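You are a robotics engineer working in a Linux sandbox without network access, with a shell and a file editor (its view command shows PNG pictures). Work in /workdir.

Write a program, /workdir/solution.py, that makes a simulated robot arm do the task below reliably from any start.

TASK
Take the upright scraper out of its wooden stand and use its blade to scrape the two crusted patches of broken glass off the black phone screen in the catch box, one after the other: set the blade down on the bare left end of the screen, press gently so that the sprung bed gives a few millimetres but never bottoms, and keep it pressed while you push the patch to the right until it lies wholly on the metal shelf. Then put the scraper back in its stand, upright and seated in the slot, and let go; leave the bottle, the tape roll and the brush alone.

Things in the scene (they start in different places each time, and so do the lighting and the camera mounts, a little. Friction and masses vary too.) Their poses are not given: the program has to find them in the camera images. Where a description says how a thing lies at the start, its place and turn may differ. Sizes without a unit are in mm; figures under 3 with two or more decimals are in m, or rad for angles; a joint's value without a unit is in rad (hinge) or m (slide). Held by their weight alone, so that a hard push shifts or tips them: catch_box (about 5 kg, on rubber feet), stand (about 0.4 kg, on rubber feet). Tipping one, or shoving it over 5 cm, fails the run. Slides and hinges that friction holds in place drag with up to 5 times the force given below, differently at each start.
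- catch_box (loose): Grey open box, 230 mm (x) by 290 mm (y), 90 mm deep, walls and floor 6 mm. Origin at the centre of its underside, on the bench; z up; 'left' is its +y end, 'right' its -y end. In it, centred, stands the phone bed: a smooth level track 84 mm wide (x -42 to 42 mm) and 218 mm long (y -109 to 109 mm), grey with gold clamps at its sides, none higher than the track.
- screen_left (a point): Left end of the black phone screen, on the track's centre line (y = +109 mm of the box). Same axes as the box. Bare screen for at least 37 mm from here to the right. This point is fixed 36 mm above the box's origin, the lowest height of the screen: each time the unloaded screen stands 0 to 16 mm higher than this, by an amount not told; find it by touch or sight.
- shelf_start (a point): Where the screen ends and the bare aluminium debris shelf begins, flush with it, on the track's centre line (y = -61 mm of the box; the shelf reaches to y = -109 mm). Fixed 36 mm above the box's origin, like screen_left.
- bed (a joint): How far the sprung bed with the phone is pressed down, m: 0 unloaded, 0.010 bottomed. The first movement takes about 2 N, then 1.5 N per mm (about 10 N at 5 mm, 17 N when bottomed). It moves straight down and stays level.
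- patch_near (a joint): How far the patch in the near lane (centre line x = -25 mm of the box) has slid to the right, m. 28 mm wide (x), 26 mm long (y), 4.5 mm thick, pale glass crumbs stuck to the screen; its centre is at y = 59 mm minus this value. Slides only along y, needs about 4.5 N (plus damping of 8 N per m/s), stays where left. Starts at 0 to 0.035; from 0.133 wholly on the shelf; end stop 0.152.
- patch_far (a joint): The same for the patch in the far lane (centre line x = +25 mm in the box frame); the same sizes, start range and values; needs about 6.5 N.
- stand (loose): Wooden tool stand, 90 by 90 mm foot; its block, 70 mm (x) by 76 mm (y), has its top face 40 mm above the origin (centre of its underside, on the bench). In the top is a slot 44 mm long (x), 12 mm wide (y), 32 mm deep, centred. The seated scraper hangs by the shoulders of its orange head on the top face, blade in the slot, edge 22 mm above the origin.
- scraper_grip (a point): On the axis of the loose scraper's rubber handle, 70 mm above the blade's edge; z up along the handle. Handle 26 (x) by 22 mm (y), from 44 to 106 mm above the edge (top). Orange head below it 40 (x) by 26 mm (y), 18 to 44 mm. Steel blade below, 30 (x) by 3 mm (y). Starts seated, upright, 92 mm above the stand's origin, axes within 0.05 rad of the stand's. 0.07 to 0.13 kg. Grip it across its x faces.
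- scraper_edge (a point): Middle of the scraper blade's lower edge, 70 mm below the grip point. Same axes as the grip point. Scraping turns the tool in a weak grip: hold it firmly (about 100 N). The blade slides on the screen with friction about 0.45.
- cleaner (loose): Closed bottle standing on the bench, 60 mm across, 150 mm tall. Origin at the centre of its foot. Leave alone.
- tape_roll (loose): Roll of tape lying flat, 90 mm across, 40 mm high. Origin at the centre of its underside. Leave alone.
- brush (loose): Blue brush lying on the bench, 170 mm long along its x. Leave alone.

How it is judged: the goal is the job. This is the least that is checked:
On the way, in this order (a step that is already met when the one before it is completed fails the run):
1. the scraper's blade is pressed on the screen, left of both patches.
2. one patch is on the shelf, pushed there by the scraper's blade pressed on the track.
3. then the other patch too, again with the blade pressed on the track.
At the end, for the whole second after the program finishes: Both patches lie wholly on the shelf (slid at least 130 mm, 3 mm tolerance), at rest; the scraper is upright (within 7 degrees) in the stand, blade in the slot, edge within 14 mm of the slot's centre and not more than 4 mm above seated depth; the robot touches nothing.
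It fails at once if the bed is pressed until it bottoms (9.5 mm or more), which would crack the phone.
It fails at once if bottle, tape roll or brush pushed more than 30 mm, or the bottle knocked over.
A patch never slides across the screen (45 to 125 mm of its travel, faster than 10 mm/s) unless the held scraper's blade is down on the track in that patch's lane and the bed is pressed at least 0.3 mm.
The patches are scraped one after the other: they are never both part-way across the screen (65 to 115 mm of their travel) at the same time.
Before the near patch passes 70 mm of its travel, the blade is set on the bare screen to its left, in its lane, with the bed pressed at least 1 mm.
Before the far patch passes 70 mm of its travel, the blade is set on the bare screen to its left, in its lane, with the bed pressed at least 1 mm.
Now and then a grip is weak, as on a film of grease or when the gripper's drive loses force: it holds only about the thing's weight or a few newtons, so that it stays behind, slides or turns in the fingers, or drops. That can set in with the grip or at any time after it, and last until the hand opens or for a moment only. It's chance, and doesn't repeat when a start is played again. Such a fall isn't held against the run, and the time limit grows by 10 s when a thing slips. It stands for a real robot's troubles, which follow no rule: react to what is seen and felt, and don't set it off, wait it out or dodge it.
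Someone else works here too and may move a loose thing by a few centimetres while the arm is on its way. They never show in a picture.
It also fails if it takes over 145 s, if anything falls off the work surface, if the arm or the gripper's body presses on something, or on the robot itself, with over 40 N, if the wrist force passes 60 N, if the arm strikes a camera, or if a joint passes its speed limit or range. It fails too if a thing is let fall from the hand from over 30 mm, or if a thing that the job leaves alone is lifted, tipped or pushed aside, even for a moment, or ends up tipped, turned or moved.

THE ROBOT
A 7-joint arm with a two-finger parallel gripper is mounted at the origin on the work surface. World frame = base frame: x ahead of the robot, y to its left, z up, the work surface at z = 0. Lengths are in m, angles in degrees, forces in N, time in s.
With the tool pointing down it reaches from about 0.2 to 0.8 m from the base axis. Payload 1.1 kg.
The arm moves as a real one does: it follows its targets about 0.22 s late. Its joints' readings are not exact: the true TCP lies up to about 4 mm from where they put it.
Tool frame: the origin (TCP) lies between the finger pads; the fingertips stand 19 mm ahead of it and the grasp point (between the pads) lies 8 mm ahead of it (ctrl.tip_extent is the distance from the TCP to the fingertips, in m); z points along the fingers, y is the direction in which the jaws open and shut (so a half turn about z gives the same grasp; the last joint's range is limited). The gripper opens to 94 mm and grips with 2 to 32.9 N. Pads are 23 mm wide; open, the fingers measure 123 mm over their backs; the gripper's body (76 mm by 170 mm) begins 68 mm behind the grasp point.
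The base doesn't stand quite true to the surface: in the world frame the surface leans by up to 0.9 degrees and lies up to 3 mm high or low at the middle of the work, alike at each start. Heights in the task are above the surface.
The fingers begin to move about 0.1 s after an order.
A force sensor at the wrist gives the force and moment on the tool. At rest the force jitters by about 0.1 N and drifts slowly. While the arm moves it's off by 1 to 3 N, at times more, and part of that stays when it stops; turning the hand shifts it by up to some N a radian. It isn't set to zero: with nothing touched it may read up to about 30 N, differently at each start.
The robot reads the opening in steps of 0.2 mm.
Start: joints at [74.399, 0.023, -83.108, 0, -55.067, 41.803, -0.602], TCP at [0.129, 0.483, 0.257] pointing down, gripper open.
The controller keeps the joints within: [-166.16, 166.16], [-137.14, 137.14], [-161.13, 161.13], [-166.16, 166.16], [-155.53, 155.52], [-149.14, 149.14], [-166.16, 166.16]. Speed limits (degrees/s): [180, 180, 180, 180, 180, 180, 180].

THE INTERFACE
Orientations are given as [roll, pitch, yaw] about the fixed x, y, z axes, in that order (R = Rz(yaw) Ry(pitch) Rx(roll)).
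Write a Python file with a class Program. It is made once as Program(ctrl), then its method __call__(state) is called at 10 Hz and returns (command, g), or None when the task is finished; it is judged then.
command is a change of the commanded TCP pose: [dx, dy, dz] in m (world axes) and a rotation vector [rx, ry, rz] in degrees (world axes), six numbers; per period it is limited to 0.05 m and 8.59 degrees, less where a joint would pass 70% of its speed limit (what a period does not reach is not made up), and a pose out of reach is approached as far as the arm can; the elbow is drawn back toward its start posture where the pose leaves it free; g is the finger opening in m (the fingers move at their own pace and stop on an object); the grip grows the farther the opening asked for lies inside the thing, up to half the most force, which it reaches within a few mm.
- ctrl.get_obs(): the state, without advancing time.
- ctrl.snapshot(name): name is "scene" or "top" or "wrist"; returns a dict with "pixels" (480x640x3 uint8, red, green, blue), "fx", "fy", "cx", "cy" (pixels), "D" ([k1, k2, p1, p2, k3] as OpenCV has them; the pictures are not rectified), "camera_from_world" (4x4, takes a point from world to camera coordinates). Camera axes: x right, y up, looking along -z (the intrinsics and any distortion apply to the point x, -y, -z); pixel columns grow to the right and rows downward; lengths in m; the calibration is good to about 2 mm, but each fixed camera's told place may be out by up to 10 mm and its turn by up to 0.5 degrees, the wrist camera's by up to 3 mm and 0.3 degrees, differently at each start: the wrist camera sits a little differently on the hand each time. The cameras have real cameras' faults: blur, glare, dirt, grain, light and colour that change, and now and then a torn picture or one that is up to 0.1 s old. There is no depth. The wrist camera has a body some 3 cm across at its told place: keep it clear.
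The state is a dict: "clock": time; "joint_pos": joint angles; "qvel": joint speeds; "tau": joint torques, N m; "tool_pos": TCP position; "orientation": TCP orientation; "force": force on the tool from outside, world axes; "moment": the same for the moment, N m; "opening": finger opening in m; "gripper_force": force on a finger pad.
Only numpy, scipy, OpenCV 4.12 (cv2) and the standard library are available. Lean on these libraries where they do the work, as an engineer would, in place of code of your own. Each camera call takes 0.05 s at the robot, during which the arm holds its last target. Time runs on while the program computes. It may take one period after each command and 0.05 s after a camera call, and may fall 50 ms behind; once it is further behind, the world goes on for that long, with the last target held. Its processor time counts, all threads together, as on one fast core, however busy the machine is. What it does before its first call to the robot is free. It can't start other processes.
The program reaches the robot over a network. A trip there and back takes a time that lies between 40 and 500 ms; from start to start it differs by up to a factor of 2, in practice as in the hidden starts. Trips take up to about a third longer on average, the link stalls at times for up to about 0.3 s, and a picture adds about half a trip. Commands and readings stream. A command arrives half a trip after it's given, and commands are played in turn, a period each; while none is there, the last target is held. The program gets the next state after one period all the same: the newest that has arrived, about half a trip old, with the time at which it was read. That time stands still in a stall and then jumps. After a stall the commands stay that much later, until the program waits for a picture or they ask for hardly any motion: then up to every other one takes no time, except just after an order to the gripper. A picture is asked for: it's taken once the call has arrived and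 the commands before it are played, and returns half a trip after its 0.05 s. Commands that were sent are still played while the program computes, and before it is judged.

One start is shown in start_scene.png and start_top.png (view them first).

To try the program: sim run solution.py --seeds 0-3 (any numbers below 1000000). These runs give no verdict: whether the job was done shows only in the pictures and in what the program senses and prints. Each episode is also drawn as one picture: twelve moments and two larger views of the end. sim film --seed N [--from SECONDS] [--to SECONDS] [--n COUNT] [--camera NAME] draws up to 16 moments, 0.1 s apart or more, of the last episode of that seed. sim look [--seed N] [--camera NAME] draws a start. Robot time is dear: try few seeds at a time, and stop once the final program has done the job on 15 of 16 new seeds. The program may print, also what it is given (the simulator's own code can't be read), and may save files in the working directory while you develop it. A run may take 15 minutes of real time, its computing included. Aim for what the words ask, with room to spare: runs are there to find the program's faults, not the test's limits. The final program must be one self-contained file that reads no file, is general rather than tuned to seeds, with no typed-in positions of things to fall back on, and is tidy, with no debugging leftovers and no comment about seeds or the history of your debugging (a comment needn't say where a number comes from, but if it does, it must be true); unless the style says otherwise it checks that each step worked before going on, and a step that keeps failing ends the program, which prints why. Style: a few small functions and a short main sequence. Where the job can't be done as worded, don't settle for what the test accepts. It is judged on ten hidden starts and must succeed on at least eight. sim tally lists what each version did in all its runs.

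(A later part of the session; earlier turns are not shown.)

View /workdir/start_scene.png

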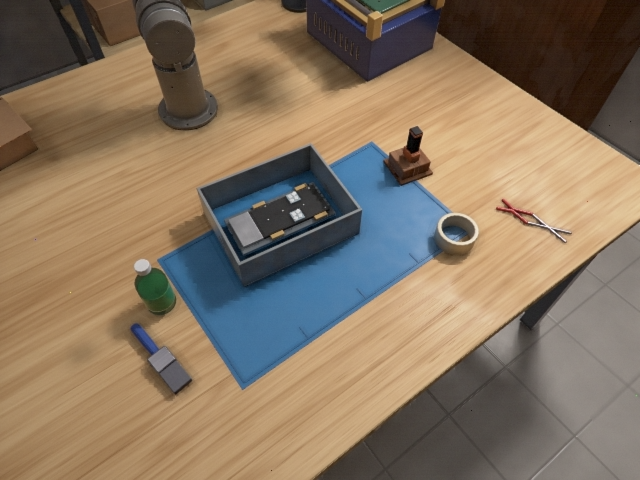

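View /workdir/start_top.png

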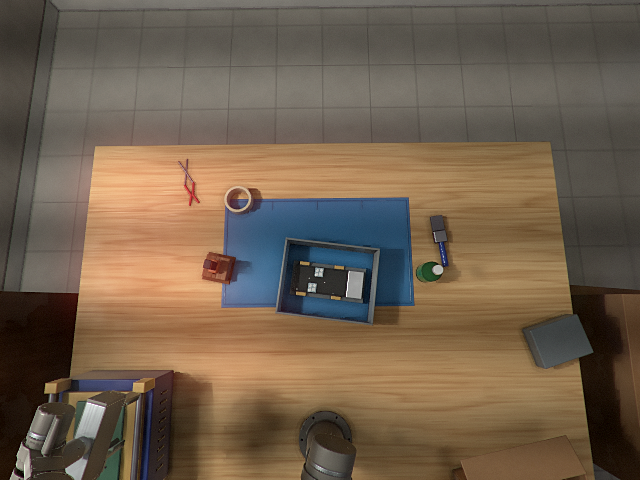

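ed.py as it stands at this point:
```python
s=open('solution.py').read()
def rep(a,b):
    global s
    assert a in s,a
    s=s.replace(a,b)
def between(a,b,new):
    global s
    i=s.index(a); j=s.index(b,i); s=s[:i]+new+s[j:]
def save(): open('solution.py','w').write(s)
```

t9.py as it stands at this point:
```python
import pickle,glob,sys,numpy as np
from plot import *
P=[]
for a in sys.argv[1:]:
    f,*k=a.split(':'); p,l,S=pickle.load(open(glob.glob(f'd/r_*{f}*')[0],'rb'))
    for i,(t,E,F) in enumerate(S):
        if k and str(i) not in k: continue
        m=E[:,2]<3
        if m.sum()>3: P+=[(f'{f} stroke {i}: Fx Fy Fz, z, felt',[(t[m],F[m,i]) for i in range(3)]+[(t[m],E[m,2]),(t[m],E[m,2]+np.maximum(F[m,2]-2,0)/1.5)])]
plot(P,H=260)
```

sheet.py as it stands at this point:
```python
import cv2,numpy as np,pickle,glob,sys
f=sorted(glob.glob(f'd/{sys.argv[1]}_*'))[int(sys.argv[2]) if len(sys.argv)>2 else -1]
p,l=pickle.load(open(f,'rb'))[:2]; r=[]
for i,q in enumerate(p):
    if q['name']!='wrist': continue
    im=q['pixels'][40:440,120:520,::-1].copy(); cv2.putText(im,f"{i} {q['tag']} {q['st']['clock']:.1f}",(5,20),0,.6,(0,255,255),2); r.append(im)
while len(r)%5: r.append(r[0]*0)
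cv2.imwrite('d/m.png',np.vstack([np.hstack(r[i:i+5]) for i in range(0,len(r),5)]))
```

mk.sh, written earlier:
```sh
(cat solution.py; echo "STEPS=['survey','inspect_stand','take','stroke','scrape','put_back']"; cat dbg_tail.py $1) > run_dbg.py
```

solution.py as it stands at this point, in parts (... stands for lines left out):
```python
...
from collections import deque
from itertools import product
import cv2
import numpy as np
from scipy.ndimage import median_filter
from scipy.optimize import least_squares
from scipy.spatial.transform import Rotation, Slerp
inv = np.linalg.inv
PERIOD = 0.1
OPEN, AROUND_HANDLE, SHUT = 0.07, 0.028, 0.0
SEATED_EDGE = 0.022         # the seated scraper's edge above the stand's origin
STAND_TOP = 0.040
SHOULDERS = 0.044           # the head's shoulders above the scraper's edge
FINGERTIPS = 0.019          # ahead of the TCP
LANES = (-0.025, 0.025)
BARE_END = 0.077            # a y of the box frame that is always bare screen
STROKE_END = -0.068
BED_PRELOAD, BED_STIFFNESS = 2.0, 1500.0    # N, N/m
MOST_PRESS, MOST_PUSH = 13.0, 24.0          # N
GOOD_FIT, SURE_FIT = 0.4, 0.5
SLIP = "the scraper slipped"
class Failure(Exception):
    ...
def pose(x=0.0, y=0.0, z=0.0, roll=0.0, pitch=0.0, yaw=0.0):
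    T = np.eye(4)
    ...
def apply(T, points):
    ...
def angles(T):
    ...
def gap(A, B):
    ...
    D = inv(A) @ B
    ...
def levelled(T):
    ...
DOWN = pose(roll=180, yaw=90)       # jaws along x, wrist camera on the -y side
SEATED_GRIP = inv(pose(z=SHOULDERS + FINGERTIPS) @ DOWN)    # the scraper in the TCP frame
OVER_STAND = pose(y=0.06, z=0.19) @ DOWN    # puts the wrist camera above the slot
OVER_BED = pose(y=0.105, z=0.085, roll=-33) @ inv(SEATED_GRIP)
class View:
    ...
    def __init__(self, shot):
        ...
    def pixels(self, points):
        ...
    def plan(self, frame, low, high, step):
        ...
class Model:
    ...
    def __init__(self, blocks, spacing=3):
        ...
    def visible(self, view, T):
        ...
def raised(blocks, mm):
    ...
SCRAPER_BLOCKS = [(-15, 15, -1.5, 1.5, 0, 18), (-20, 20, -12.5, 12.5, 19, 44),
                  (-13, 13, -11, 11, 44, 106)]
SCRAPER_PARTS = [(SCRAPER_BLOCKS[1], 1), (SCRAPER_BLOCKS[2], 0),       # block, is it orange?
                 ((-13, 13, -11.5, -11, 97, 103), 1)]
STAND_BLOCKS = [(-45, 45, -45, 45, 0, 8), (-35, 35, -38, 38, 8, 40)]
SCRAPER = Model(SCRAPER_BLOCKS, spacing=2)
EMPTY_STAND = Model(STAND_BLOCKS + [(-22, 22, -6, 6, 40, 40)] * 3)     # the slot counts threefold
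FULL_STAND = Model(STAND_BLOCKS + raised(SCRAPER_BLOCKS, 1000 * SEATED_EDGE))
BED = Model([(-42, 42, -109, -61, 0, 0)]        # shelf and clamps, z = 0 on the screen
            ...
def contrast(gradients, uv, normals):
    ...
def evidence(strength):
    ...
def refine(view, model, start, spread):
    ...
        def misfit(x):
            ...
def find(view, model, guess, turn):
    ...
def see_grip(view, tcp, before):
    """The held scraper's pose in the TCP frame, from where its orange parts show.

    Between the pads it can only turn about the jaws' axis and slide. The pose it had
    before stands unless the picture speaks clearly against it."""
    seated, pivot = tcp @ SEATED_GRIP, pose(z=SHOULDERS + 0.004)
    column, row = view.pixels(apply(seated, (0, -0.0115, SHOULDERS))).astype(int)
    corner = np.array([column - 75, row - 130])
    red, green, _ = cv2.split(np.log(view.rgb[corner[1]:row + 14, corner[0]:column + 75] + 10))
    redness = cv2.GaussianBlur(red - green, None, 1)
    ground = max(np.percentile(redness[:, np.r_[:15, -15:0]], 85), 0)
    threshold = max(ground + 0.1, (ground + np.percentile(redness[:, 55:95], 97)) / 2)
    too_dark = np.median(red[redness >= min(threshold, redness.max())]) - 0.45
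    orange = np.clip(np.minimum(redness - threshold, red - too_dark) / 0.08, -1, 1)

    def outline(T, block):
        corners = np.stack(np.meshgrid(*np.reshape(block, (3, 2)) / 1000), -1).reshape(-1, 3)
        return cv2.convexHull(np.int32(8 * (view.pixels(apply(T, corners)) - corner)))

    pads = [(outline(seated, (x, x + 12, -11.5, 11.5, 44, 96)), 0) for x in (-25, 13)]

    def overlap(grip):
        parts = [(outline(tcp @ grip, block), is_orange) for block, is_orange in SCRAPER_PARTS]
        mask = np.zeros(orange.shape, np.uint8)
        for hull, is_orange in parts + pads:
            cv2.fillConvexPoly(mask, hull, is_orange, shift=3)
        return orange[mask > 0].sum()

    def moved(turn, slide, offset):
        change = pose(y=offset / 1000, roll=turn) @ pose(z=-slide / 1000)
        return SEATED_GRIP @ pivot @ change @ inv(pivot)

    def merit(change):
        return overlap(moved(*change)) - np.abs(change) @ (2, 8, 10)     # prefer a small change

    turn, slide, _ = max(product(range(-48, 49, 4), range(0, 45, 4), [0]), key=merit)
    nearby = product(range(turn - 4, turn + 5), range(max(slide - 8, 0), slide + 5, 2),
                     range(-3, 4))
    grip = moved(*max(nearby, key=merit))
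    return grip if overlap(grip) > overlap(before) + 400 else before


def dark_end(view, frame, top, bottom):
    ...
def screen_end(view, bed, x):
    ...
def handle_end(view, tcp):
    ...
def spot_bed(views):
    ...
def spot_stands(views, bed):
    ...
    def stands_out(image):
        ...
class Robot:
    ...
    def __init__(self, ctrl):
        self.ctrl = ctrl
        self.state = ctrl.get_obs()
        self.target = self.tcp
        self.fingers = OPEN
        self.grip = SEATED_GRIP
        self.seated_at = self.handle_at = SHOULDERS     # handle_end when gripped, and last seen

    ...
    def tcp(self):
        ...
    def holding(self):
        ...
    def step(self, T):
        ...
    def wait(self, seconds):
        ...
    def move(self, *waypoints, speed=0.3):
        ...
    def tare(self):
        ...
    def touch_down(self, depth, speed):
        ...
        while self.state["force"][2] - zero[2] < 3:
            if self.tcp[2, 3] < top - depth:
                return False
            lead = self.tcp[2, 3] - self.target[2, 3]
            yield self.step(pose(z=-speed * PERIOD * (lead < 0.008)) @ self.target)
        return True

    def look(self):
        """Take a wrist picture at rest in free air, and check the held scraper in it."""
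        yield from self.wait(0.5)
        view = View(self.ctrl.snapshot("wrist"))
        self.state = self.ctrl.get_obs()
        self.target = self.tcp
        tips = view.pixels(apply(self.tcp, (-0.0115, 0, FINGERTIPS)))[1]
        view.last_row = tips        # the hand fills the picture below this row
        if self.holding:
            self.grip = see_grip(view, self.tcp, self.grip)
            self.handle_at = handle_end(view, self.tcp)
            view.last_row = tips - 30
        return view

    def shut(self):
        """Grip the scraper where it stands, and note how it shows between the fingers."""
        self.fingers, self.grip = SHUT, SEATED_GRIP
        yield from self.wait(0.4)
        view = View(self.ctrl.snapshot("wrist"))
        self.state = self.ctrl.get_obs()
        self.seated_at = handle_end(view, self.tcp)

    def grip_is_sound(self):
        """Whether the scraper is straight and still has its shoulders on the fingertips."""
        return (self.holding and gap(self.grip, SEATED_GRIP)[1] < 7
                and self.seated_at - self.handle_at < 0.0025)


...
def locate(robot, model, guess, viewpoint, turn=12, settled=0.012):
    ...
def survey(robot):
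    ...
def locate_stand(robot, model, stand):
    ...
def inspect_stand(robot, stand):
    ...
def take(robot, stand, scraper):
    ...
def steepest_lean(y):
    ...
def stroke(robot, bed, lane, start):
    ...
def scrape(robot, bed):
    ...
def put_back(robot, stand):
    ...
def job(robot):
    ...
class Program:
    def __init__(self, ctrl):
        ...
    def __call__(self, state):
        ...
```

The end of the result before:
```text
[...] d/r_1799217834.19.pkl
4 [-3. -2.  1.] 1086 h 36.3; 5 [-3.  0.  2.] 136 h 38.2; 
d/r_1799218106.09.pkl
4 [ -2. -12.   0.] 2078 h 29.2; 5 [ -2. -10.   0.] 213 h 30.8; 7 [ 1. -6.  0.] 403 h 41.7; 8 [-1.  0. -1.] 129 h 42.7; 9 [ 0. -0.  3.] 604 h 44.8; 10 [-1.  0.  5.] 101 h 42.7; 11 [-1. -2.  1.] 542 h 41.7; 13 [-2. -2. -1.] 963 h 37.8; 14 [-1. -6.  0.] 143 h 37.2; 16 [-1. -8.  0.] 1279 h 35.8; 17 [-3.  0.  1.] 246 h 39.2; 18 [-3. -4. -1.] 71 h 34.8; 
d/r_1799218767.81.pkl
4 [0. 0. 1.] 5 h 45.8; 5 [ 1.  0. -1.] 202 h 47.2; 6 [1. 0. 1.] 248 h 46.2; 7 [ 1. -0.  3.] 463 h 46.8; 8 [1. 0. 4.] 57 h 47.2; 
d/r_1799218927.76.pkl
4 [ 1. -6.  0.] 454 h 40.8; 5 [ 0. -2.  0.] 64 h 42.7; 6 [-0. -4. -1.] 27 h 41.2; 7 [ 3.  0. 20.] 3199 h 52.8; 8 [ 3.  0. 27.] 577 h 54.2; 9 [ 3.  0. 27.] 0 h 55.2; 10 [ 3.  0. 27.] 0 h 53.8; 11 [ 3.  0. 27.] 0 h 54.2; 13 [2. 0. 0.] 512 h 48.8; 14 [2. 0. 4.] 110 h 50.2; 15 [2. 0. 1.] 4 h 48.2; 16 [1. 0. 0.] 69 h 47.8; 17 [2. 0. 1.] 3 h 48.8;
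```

```bash
cd /workdir; python3 - <<'E'
from solution import *
import pickle,glob
np.set_printoptions(precision=2,suppress=True,linewidth=150)
for f in sorted(glob.glob('d/r_*'))[1::2]:
    p=pickle.load(open(f,'rb'))[0]; print(f)
    for i,q in enumerate(p[2:]):
        T=inv(pose(*q['st']['tool_pos'],*q['st']['orientation']))@inv(q['camera_from_world']); print(i+2,T[:3,3]*1000,angles(T),abs(q['st']['qvel']).max().round(2))
E
```

```text
d/r_1799218106.09.pkl
2 [ -85.47    2.14 -134.1 ] [162.03   0.04 -90.04] 0.1
3 [ -85.31    2.31 -134.2 ] [162.04   0.05 -90.08] 0.66
4 [ -86.53    1.87 -134.43] [162.01   0.03 -90.06] 0.34
5 [ -85.23    2.24 -133.45] [162.04   0.06 -90.04] 0.16
6 [ -86.58    3.68 -134.08] [162.01   0.03 -89.84] 0.38
7 [ -86.01    1.98 -134.32] [162.03   0.04 -90.05] 0.33
8 [ -85.31    1.89 -134.07] [162.01   0.07 -90.05] 0.16
9 [ -85.14    1.49 -134.31] [162.11  -0.   -90.09] 0.84
10 [ -86.12    2.01 -134.13] [162.07   0.04 -90.03] 0.32
11 [ -85.6     2.43 -134.11] [162.07   0.04 -90.04] 0.12
12 [ -84.88    2.53 -135.2 ] [161.91  -0.04 -90.04] 0.23
13 [ -86.01    2.01 -134.34] [162.03   0.04 -90.06] 0.23
14 [ -84.61    1.51 -131.94] [162.21   0.15 -90.19] 0.73
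15 [ -86.28    3.25 -133.99] [162.     0.04 -89.89] 0.65
16 [ -85.79    2.07 -134.28] [162.03   0.04 -90.05] 0.2
17 [ -84.19    0.25 -134.06] [162.05   0.06 -90.32] 0.38
18 [ -86.35    2.53 -134.22] [162.04   0.05 -89.99] 0.13
d/r_1799218927.76.pkl
2 [ -85.43    2.11 -134.13] [162.03   0.04 -90.04] 0.15
3 [ -86.88    3.27 -134.59] [162.04   0.05 -89.99] 0.26
4 [ -86.2     2.23 -134.4 ] [162.02   0.04 -90.01] 0.15
5 [ -85.21    2.41 -134.21] [161.98   0.06 -90.01] 0.15
6 [ -85.69    2.22 -133.96] [162.05  -0.   -90.08] 0.2
7 [ -85.92    1.83 -133.88] [162.06   0.05 -90.02] 0.15
8 [ -85.5     1.9  -134.34] [162.08   0.03 -90.1 ] 0.17
9 [ -85.97    2.42 -134.85] [161.86  -0.04 -90.01] 1.35
10 [ -87.03    2.95 -135.17] [161.81  -0.03 -89.91] 1.05
11 [ -85.09    1.9  -133.99] [162.17   0.06 -90.09] 0.26
12 [ -85.18    1.99 -134.32] [162.18   0.06 -90.08] 0.32
13 [ -85.89    2.2  -134.34] [162.02   0.04 -90.03] 0.08
14 [ -85.11    2.47 -134.21] [161.96   0.06 -90.01] 0.15
15 [ -85.76    2.02 -134.03] [162.04   0.05 -90.03] 0.12
16 [ -85.86    2.22 -133.79] [162.04   0.01 -90.05] 0.13
17 [ -85.53    1.8  -134.32] [162.1    0.05 -90.1 ] 0.19
18 [ -88.86    3.13 -134.99] [161.99   0.01 -89.9 ] 0.33
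```

```bash
cd /workdir; python3 - <<'E'
from ed import *
rep('''        self.target = self.tcp
        self.fingers = OPEN
''','''        self.target = self.tcp
        self.tcp_in_camera = ctrl.snapshot("wrist")["camera_from_world"] @ self.tcp
        self.fingers = OPEN
''')
between("    def look(self):","    def grip_is_sound",'''    def picture(self):
        """A wrist picture, and the TCP's pose at that moment."""
        shot = self.ctrl.snapshot("wrist")
        self.state = self.ctrl.get_obs()
        return View(shot), inv(shot["camera_from_world"]) @ self.tcp_in_camera

    def look(self):
        """Take a wrist picture at rest in free air, and check the held scraper in it."""
        yield from self.wait(0.6)
        view, tcp = self.picture()
        self.target = self.tcp
        view.last_row = view.pixels(apply(tcp, (-0.0115, 0, FINGERTIPS)))[1]    # the hand is below
        if self.holding:
            self.grip = see_grip(view, tcp, self.grip)
            self.handle_at = handle_end(view, tcp)
            view.last_row -= 30
        return view

    def shut(self):
        """Grip the scraper where it stands, and note how it shows between the fingers."""
        self.fingers, self.grip = SHUT, SEATED_GRIP
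        yield from self.wait(0.4)
        self.seated_at = handle_end(*self.picture())

''')
rep("overlap(before) + 400","overlap(before) + 350")
save()
E
sh mk.sh; sim run run_dbg.py --seeds 100-103
```

```text
seed 100: ran (109.94 s, 2.46 s of it while the program computed)
  peaks (forces smoothed over 0.04 s; joint_speed as a share of its limit): {'wrist_N': 26.68, 'joint_speed': 0.29}
  printed:
    6.4  find FULL_STAND [456.5 269.8  -1.5  22.4] 0.66
    8.6  find FULL_STAND [455.7 269.6  -2.4  22.7] 0.64
           scraper [456.7 269.8  15.2  -0.1  -0.1  21.9] 0.59
    18.1  grip y,z,roll [  1.4 -12.    2. ] handle 35.8
    18.1 take -> (np.float64(-1.5), np.float64(45.2))
    20.0  grip y,z,roll [  1.4 -12.    2. ] handle 35.8
    20.0  find EMPTY_STAND [455.4 269.1  -2.8  23.1] 0.71
    28.1 put_back -> 
    29.2  find FULL_STAND [455.  268.8  -0.2  22.8] 0.65
           scraper [456.4 269.2  17.7   0.1  -0.   22.7] 0.56
    the scraper slipped: taking a new grip
    38.4  grip y,z,roll [0. 0. 0.] handle 42.7
    38.4 take -> (np.float64(-1.4), np.float64(43.2))
    41.7  grip y,z,roll [0. 0. 0.] handle 42.2
    41.7  find BED [585.3 -39.6  52.  -15.5] 0.82
           edge 0 -58.8
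           edge -0.025 49.8
           edge 0.025 49.8
    66.7 stroke -> None
           contact z -7.1 N 8.0..11.5 H med 14.3 max 14.8 zmin -14.0 end [-22.7 -68.8 -11.7]
    68.8  grip y,z,roll [0. 0. 0.] handle 42.2
    68.8  find BED [585.  -39.   52.5 -15.2] 0.81
           edge 0 -58.8
           edge -0.025 -58.2
           edge 0.025 49.2
    93.3 stroke -> None
           contact z -6.0 N 8.1..11.4 H med 14.2 max 14.9 zmin -13.2 end [ 27.1 -68.1 -10.8]
    95.4  grip y,z,roll [0. 0. 0.] handle 42.2
    95.4  find BED [585.  -38.9  52.7 -15.2] 0.81
           edge 0 -58.8
           edge -0.025 -58.2
           edge 0.025 -59.2
    95.4 scrape -> 
    98.6  grip y,z,roll [0. 0. 0.] handle 43.2
    98.6  find EMPTY_STAND [455.3 269.2  -0.9  23. ] 0.71
    106.3 put_back -> 
    107.5  find FULL_STAND [455.4 268.    4.3  23.8] 0.66
           scraper [452.1 269.4  15.2   1.2  -0.4  22. ] 0.73
    done: both patches are on the shelf and the scraper is in its stand
    d/r_1799219534.65.pkl j7 max 129.6246426547282
seed 101: ran (90.14 s, 1.53 s of it while the program computed)
  peaks (forces smoothed over 0.04 s; joint_speed as a share of its limit): {'wrist_N': 25.6, 'joint_speed': 0.31}
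  printed:
    6.3  find FULL_STAND [481.1 356.8  -3.1  -8.3] 0.6
    8.3  find FULL_STAND [481.4 356.2  -6.3  -8.5] 0.53
           scraper [484.3 356.1  15.8  -0.2   0.   -7.5] 0.63
    17.6  grip y,z,roll [0. 0. 0.] handle 47.2
    17.6 take -> (np.float64(-1.4), np.float64(47.2))
    21.2  grip y,z,roll [0. 0. 0.] handle 47.2
    21.2  find BED [ 635.6 -100.4   50.9    2.7] 0.81
           edge 0 -58.2
           edge -0.025 68.3
           edge 0.025 38.8
    46.0 stroke -> None
           contact z -6.6 N 9.2..11.1 H med 15.3 max 15.8 zmin -12.9 end [-24.6 -68.  -11.1]
    48.1  grip y,z,roll [0. 0. 0.] handle 47.2
    48.1  find BED [ 635.4 -100.6   50.9    2.7] 0.81
           edge 0 -58.2
           edge -0.025 -57.7
           edge 0.025 39.3
    73.1 stroke -> None
           contact z -6.1 N 8.7..11.1 H med 15.1 max 15.8 zmin -12.6 end [ 25.8 -68.8 -10.5]
    75.2  grip y,z,roll [0. 0. 0.] handle 47.2
    75.2  find BED [ 635.3 -100.6   51.1    2.6] 0.8
           edge 0 -58.8
           edge -0.025 -57.7
           edge 0.025 -58.8
    75.2 scrape -> 
    78.9  grip y,z,roll [0. 0. 0.] handle 47.2
    78.9  find EMPTY_STAND [481.5 357.   -1.1  -7.9] 0.62
    86.7 put_back -> 
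    87.8  find FULL_STAND [481.9 356.3  -5.8  -8.2] 0.57
           scraper [480.8 356.7  16.1  -0.4  -0.6  -7.5] 0.68
    done: both patches are on the shelf and the scraper is in its stand
    d/r_1799219512.54.pkl j7 max 138.3024768586354
seed 102: ran (96.29 s, 1.94 s of it while the program computed)
  peaks (forces smoothed over 0.04 s; joint_speed as a share of its limit): {'wrist_N': 34.09, 'joint_speed': 0.31}; upsets: ['catch_box was moved 26 mm at 22.2 s']
  printed:
    6.8  find FULL_STAND [426.7 259.5  -4.4   3.5] 0.59
    9.0  find FULL_STAND [426.2 259.5  -4.5   3.4] 0.54
           scraper [424.9 261.1  12.6   1.1   0.9   2.7] 0.59
    19.0  grip y,z,roll [ 0.1 -6.   1. ] handle 40.2
    19.0 take -> (np.float64(-1.7), np.float64(40.2))
    22.5  grip y,z,roll [ 0.1 -6.   1. ] handle 39.8
    22.5  find BED [ 457.2 -132.2   52.9   -7. ] 0.75
    24.5  grip y,z,roll [ 0.1 -6.   1. ] handle 39.8
    24.5  find BED [ 456.4 -132.5   52.8   -6.9] 0.73
           edge 0 -58.2
           edge -0.025 50.8
           edge 0.025 37.8
    50.3 stroke -> None
           contact z -10.0 N 7.9..10.0 H med 9.8 max 10.3 zmin -15.5 end [-24.2 -68.1 -13.9]
    52.3  grip y,z,roll [ 0.1 -6.   1. ] handle 39.8
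    52.3  find BED [ 456.4 -132.3   52.9   -6.9] 0.72
           edge 0 -58.2
           edge -0.025 -57.7
           edge 0.025 37.8
    78.3 stroke -> None
           contact z -9.6 N 7.5..11.0 H med 14.6 max 15.2 zmin -15.5 end [ 26.4 -68.7 -14.1]
    80.3  grip y,z,roll [ 0.1 -6.   1. ] handle 39.8
    80.3  find BED [ 456.4 -132.6   52.6   -7. ] 0.71
           edge 0 -58.2
           edge -0.025 -57.7
           edge 0.025 -58.8
    80.3 scrape -> 
    83.6  grip y,z,roll [ 0.1 -6.   1. ] handle 40.2
    83.6  find EMPTY_STAND [425.9 259.2  -3.2   3.4] 0.62
    92.5 put_back -> 
    93.7  find FULL_STAND [425.3 259.3  -3.4   3.5] 0.53
           scraper [424.2 259.7  19.8   0.7  -0.1  10.4] 0.52
    done: both patches are on the shelf and the scraper is in its stand
    d/r_1799219540.21.pkl j7 max 127.15843331437301
seed 103: ran (93.04 s, 1.84 s of it while the program computed)
  peaks (forces smoothed over 0.04 s; joint_speed as a share of its limit): {'wrist_N': 26.78, 'joint_speed': 0.29}; upsets: ['catch_box was moved 18 mm at 21.8 s']
  printed:
    6.9  find FULL_STAND [484.9 269.4   1.3   9.5] 0.63
    9.0  find FULL_STAND [484.7 269.3  -1.3   9. ] 0.66
           scraper [486.1 268.2  18.   -0.6  -0.2  10.4] 0.64
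    18.6  grip y,z,roll [0. 0. 0.] handle 46.2
    18.6 take -> (np.float64(-1.2), np.float64(46.8))
    22.1  grip y,z,roll [0. 0. 0.] handle 46.2
    22.1  find BED [ 481.6 -198.3   48.1   11. ] 0.81
    24.0  grip y,z,roll [0. 0. 0.] handle 46.2
    24.0  find BED [ 481.8 -198.7   48.5   11. ] 0.81
           edge 0 -58.2
           edge -0.025 37.3
           edge 0.025 59.3
    48.5 stroke -> None
           contact z -6.1 N 6.3..12.1 H med 9.4 max 10.4 zmin -12.5 end [-25.1 -68.4  -9.6]
    50.5  grip y,z,roll [0. 0. 0.] handle 46.2
    50.5  find BED [ 481.8 -198.8   48.3   11.1] 0.81
           edge 0 -58.8
           edge -0.025 -58.2
           edge 0.025 59.3
    75.3 stroke -> None
           contact z -5.4 N 6.7..12.6 H med 14.2 max 14.8 zmin -12.0 end [ 29.8 -68.2  -9.4]
    77.3  grip y,z,roll [0. 0. 0.] handle 46.2
    77.3  find BED [ 481.8 -198.6   48.3   11.1] 0.81
           edge 0 -58.8
           edge -0.025 -58.8
           edge 0.025 -58.8
    77.3 scrape -> 
    81.1  grip y,z,roll [0. 0. 0.] handle 46.2
    81.1  find EMPTY_STAND [484.6 269.1  -1.9   8.6] 0.73
    89.4 put_back -> 
    90.5  find FULL_STAND [484.7 269.2  -0.9   9.4] 0.67
           scraper [483.8 268.7  16.9  -0.3  -0.8   8.1] 0.71
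    done: both patches are on the shelf and the scraper is in its stand
    d/r_1799219528.67.pkl j7 max 121.50896355430145
seed 100 drawn, picture: /workdir/pics/film_23_100.png
seed 101 drawn, picture: /workdir/pics/film_23_101.png
seed 102 drawn, picture: /workdir/pics/film_23_102.png
seed 103 drawn, picture: /workdir/pics/film_23_103.png
4 run
```

```bash
cd /workdir; python3 t9.py 9528.67 9540.21 9512.54:0; python3 sheet.py r -1; python3 - <<'E'
import pickle,glob,numpy as np
for f in sorted(glob.glob('d/r_*'))[-4:]:
    p,l,S=pickle.load(open(f,'rb')); F=np.array([s['force'] for s in l]); F=np.linalg.norm(F-F[0],axis=1); i=F.argmax(); print(f,l[i]['tag'],l[i]['clock'],F[i], [round(l[j]['clock']-l[j-1]['clock'],2) for j in range(1,len(l)) if l[j]['clock']-l[j-1]['clock']>.25])
E
```

View /workdir/d/m2.png

View /workdir/d/m.png

View /workdir/pics/film_23_102.png

```text
d/r_1799219512.54.pkl put_back 85.7 26.49963035611628 [1.61, 1.02, 0.91, 0.8, 0.93, 1.04, 0.99, 0.26, 1.01, 0.99]
d/r_1799219528.67.pkl put_back 88.3667 27.175846805964536 [2.2, 0.3, 1.09, 1.03, 0.9, 0.32, 1.11, 1.11, 1.15, 1.14, 0.27, 1.19, 1.12]
d/r_1799219534.65.pkl put_back 27.1 27.15565475884545 [1.67, 1.05, 0.98, 0.85, 1.13, 1.15, 1.0, 0.86, 1.03, 1.17, 1.15, 1.11, 1.09]
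d/r_1799219540.21.pkl put_back 91.6833 34.292286893290175 [2.02, 1.3, 1.13, 0.93, 1.21, 1.19, 1.24, 1.16, 1.17, 1.25]
```

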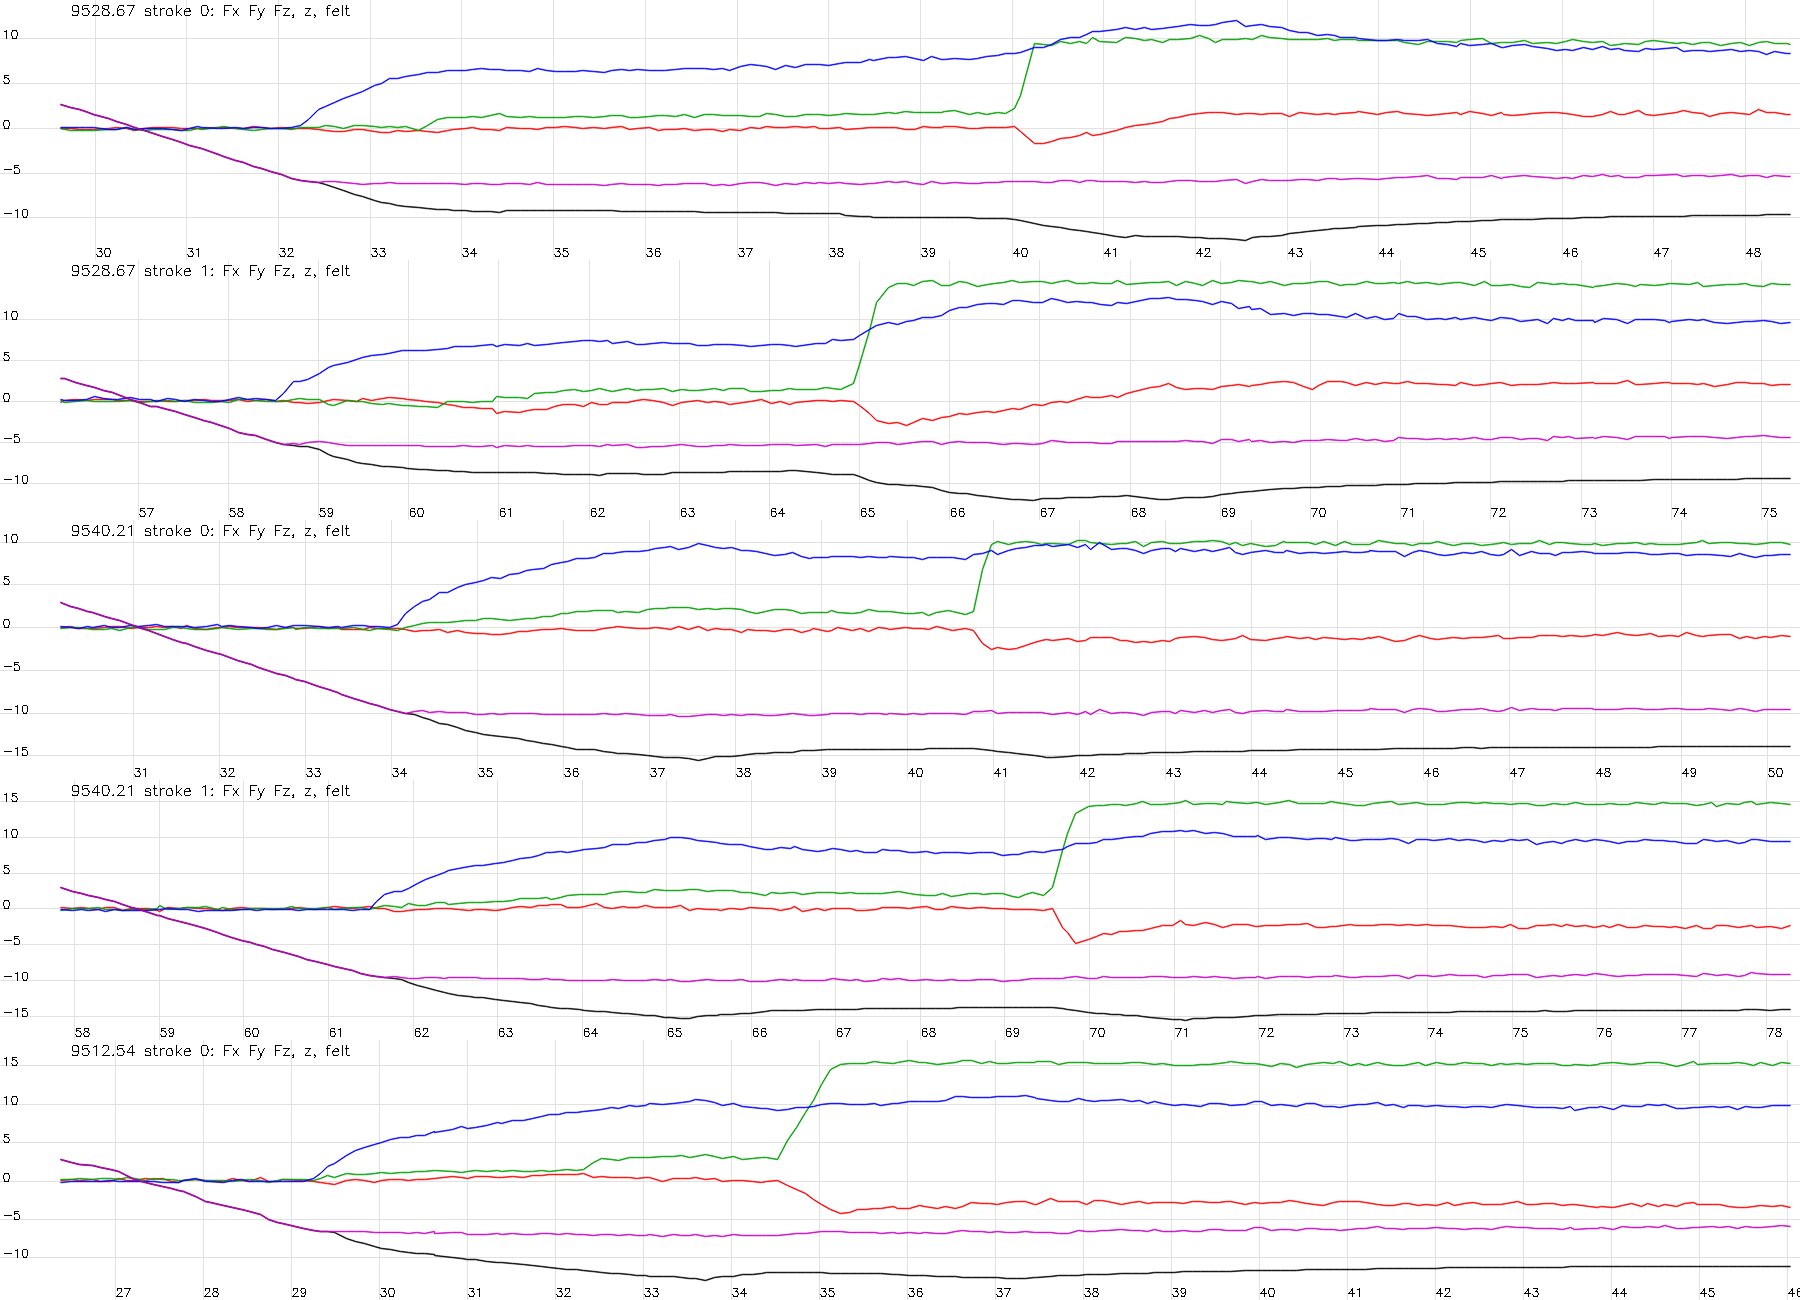

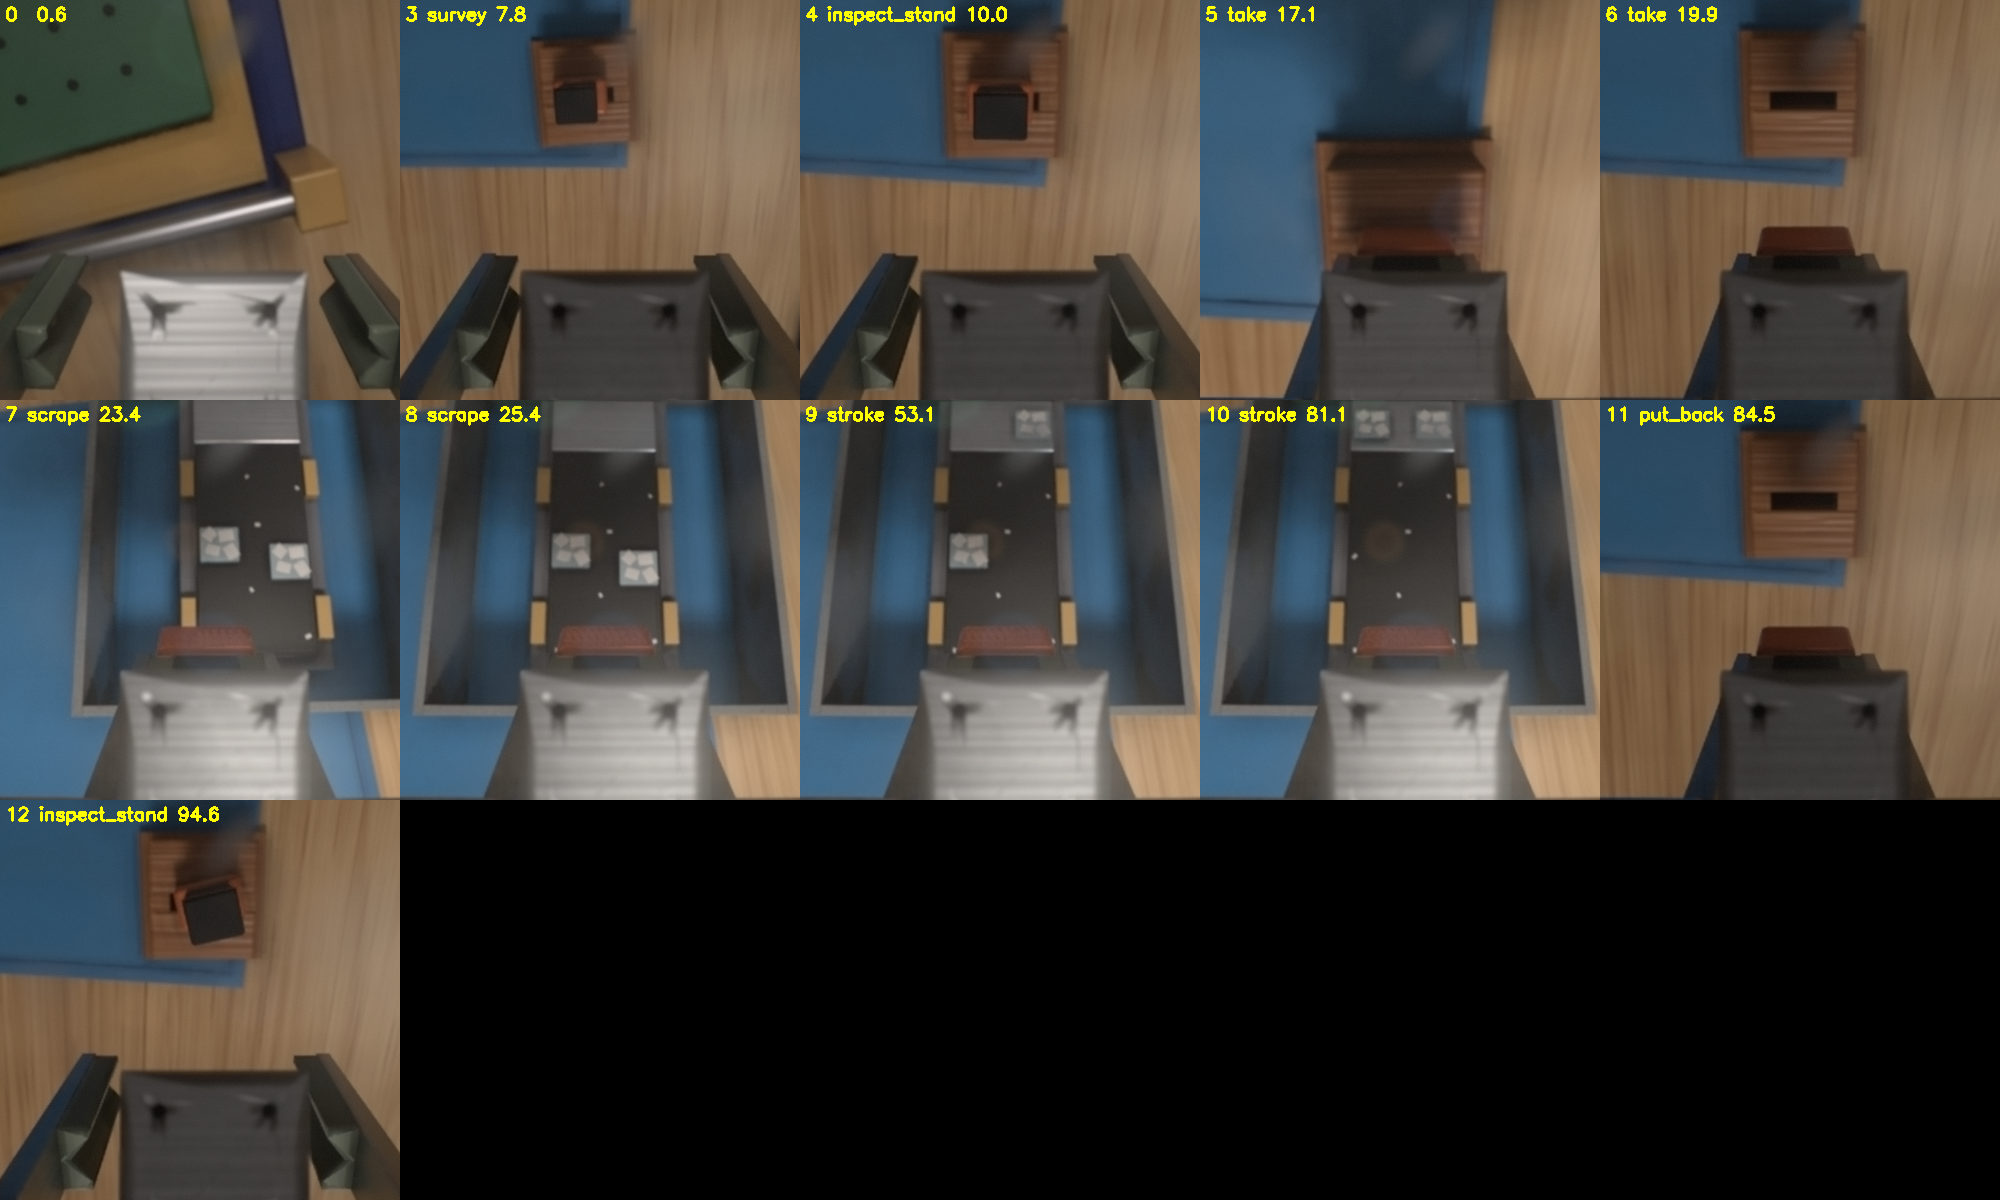

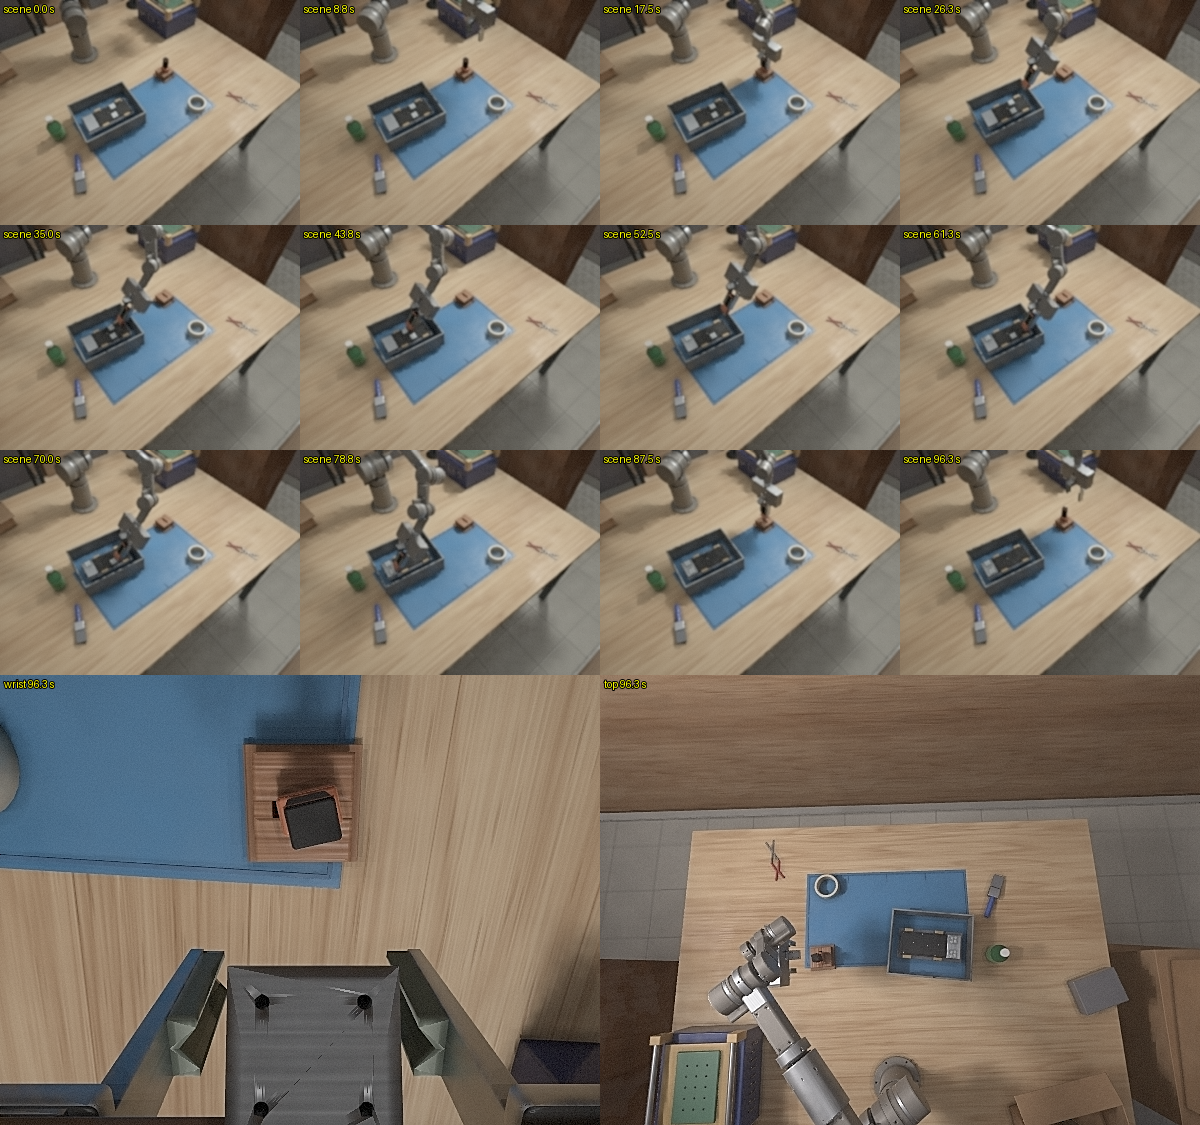

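```bash
cd /workdir; cat > t10.py <<'E'
from solution import *
import pickle,glob
np.set_printoptions(precision=1,suppress=True,linewidth=150)
data=[('9534.65',(585,-39,52.5,-15.2),-6.6),('9512.54',(635.4,-100.6,50.9,2.7),-6.4),('9528.67',(481.8,-198.7,48.4,11.1),-5.8),('8767.81',(571.3,54.2,45.7,-6.5),-4.5),('8927.76',(472.3,-10.8,49.3,2.3),-6.8)]
for f,b,dz in data:
    p=pickle.load(open(glob.glob(f'd/r_*{f}*')[0],'rb'))[0]; q=[q for q in p if q['tag']=='stroke'][-1]; v=View(q)
    T=pose(*np.array(b[:3])/1000,yaw=b[3]); T[:3,3]+=(T[:3,3]-v.eye)*(dz-.9)/1000/(T[2,3]-v.eye[2])
    im=v.plan(T,(-.07,-.13),(.07,.13),.00025); g=im[...,0]
    def peaks(prof,lo,guess):
        d=np.gradient(cv2.GaussianBlur(prof[:,None],None,2)[:,0]); x=lo+np.arange(len(d))*.25
        return np.array([x[np.argmax(abs(d)*(abs(x-c)<3.5))] for c in guess])
    Y=lambda y:int((y+130)*4); X=lambda x:int((x+70)*4)
    print(f,'x',peaks(g[Y(-40):Y(-20)].mean(0),-70,(-53,-42,42,53)),peaks(g[Y(67):Y(85)].mean(0),-70,(-53,-42,42,53)),'shelf',peaks(g[Y(-70):Y(-64)].mean(0),-70,(-42,42)),'y',peaks(g[:,X(45):X(50)].mean(1)+g[:,X(-50):X(-45)].mean(1),-130,(-46,-15,63,94)),peaks(g[:,X(-8):X(8)].mean(1),-130,(-110,-61)))
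E
python3 t10.py
```

```text
9534.65 x [-53.5 -43.   43.   53.8] [-53.5 -43.   43.   53.5] shelf [-42.2  42.5] y [-46.8 -15.8  64.2  95.5] [-111.8  -62.5]
9512.54 x [-53.5 -43.   42.8  53.8] [-53.8 -43.   43.   53.8] shelf [-42.5  42.5] y [-47.5 -16.   63.5  94.5] [-113.   -62.5]
9528.67 x [-53.5 -42.8  42.8  53.5] [-53.2 -42.8  42.8  53.2] shelf [-42.5  42.2] y [-47.5 -12.8  63.2  94. ] [-113.   -62.5]
8767.81 x [-53.2 -42.8  42.5  53.5] [-53.2 -42.5  42.8  53.2] shelf [-42.2  42.2] y [-47.  -16.2  63.   94.2] [-111.8  -61.5]
8927.76 x [-53.5 -43.   43.   53.8] [-53.8 -43.   43.   53.8] shelf [-42.5  42.2] y [-47.8 -15.8  63.5  94.5] [-113.   -62.2]
```

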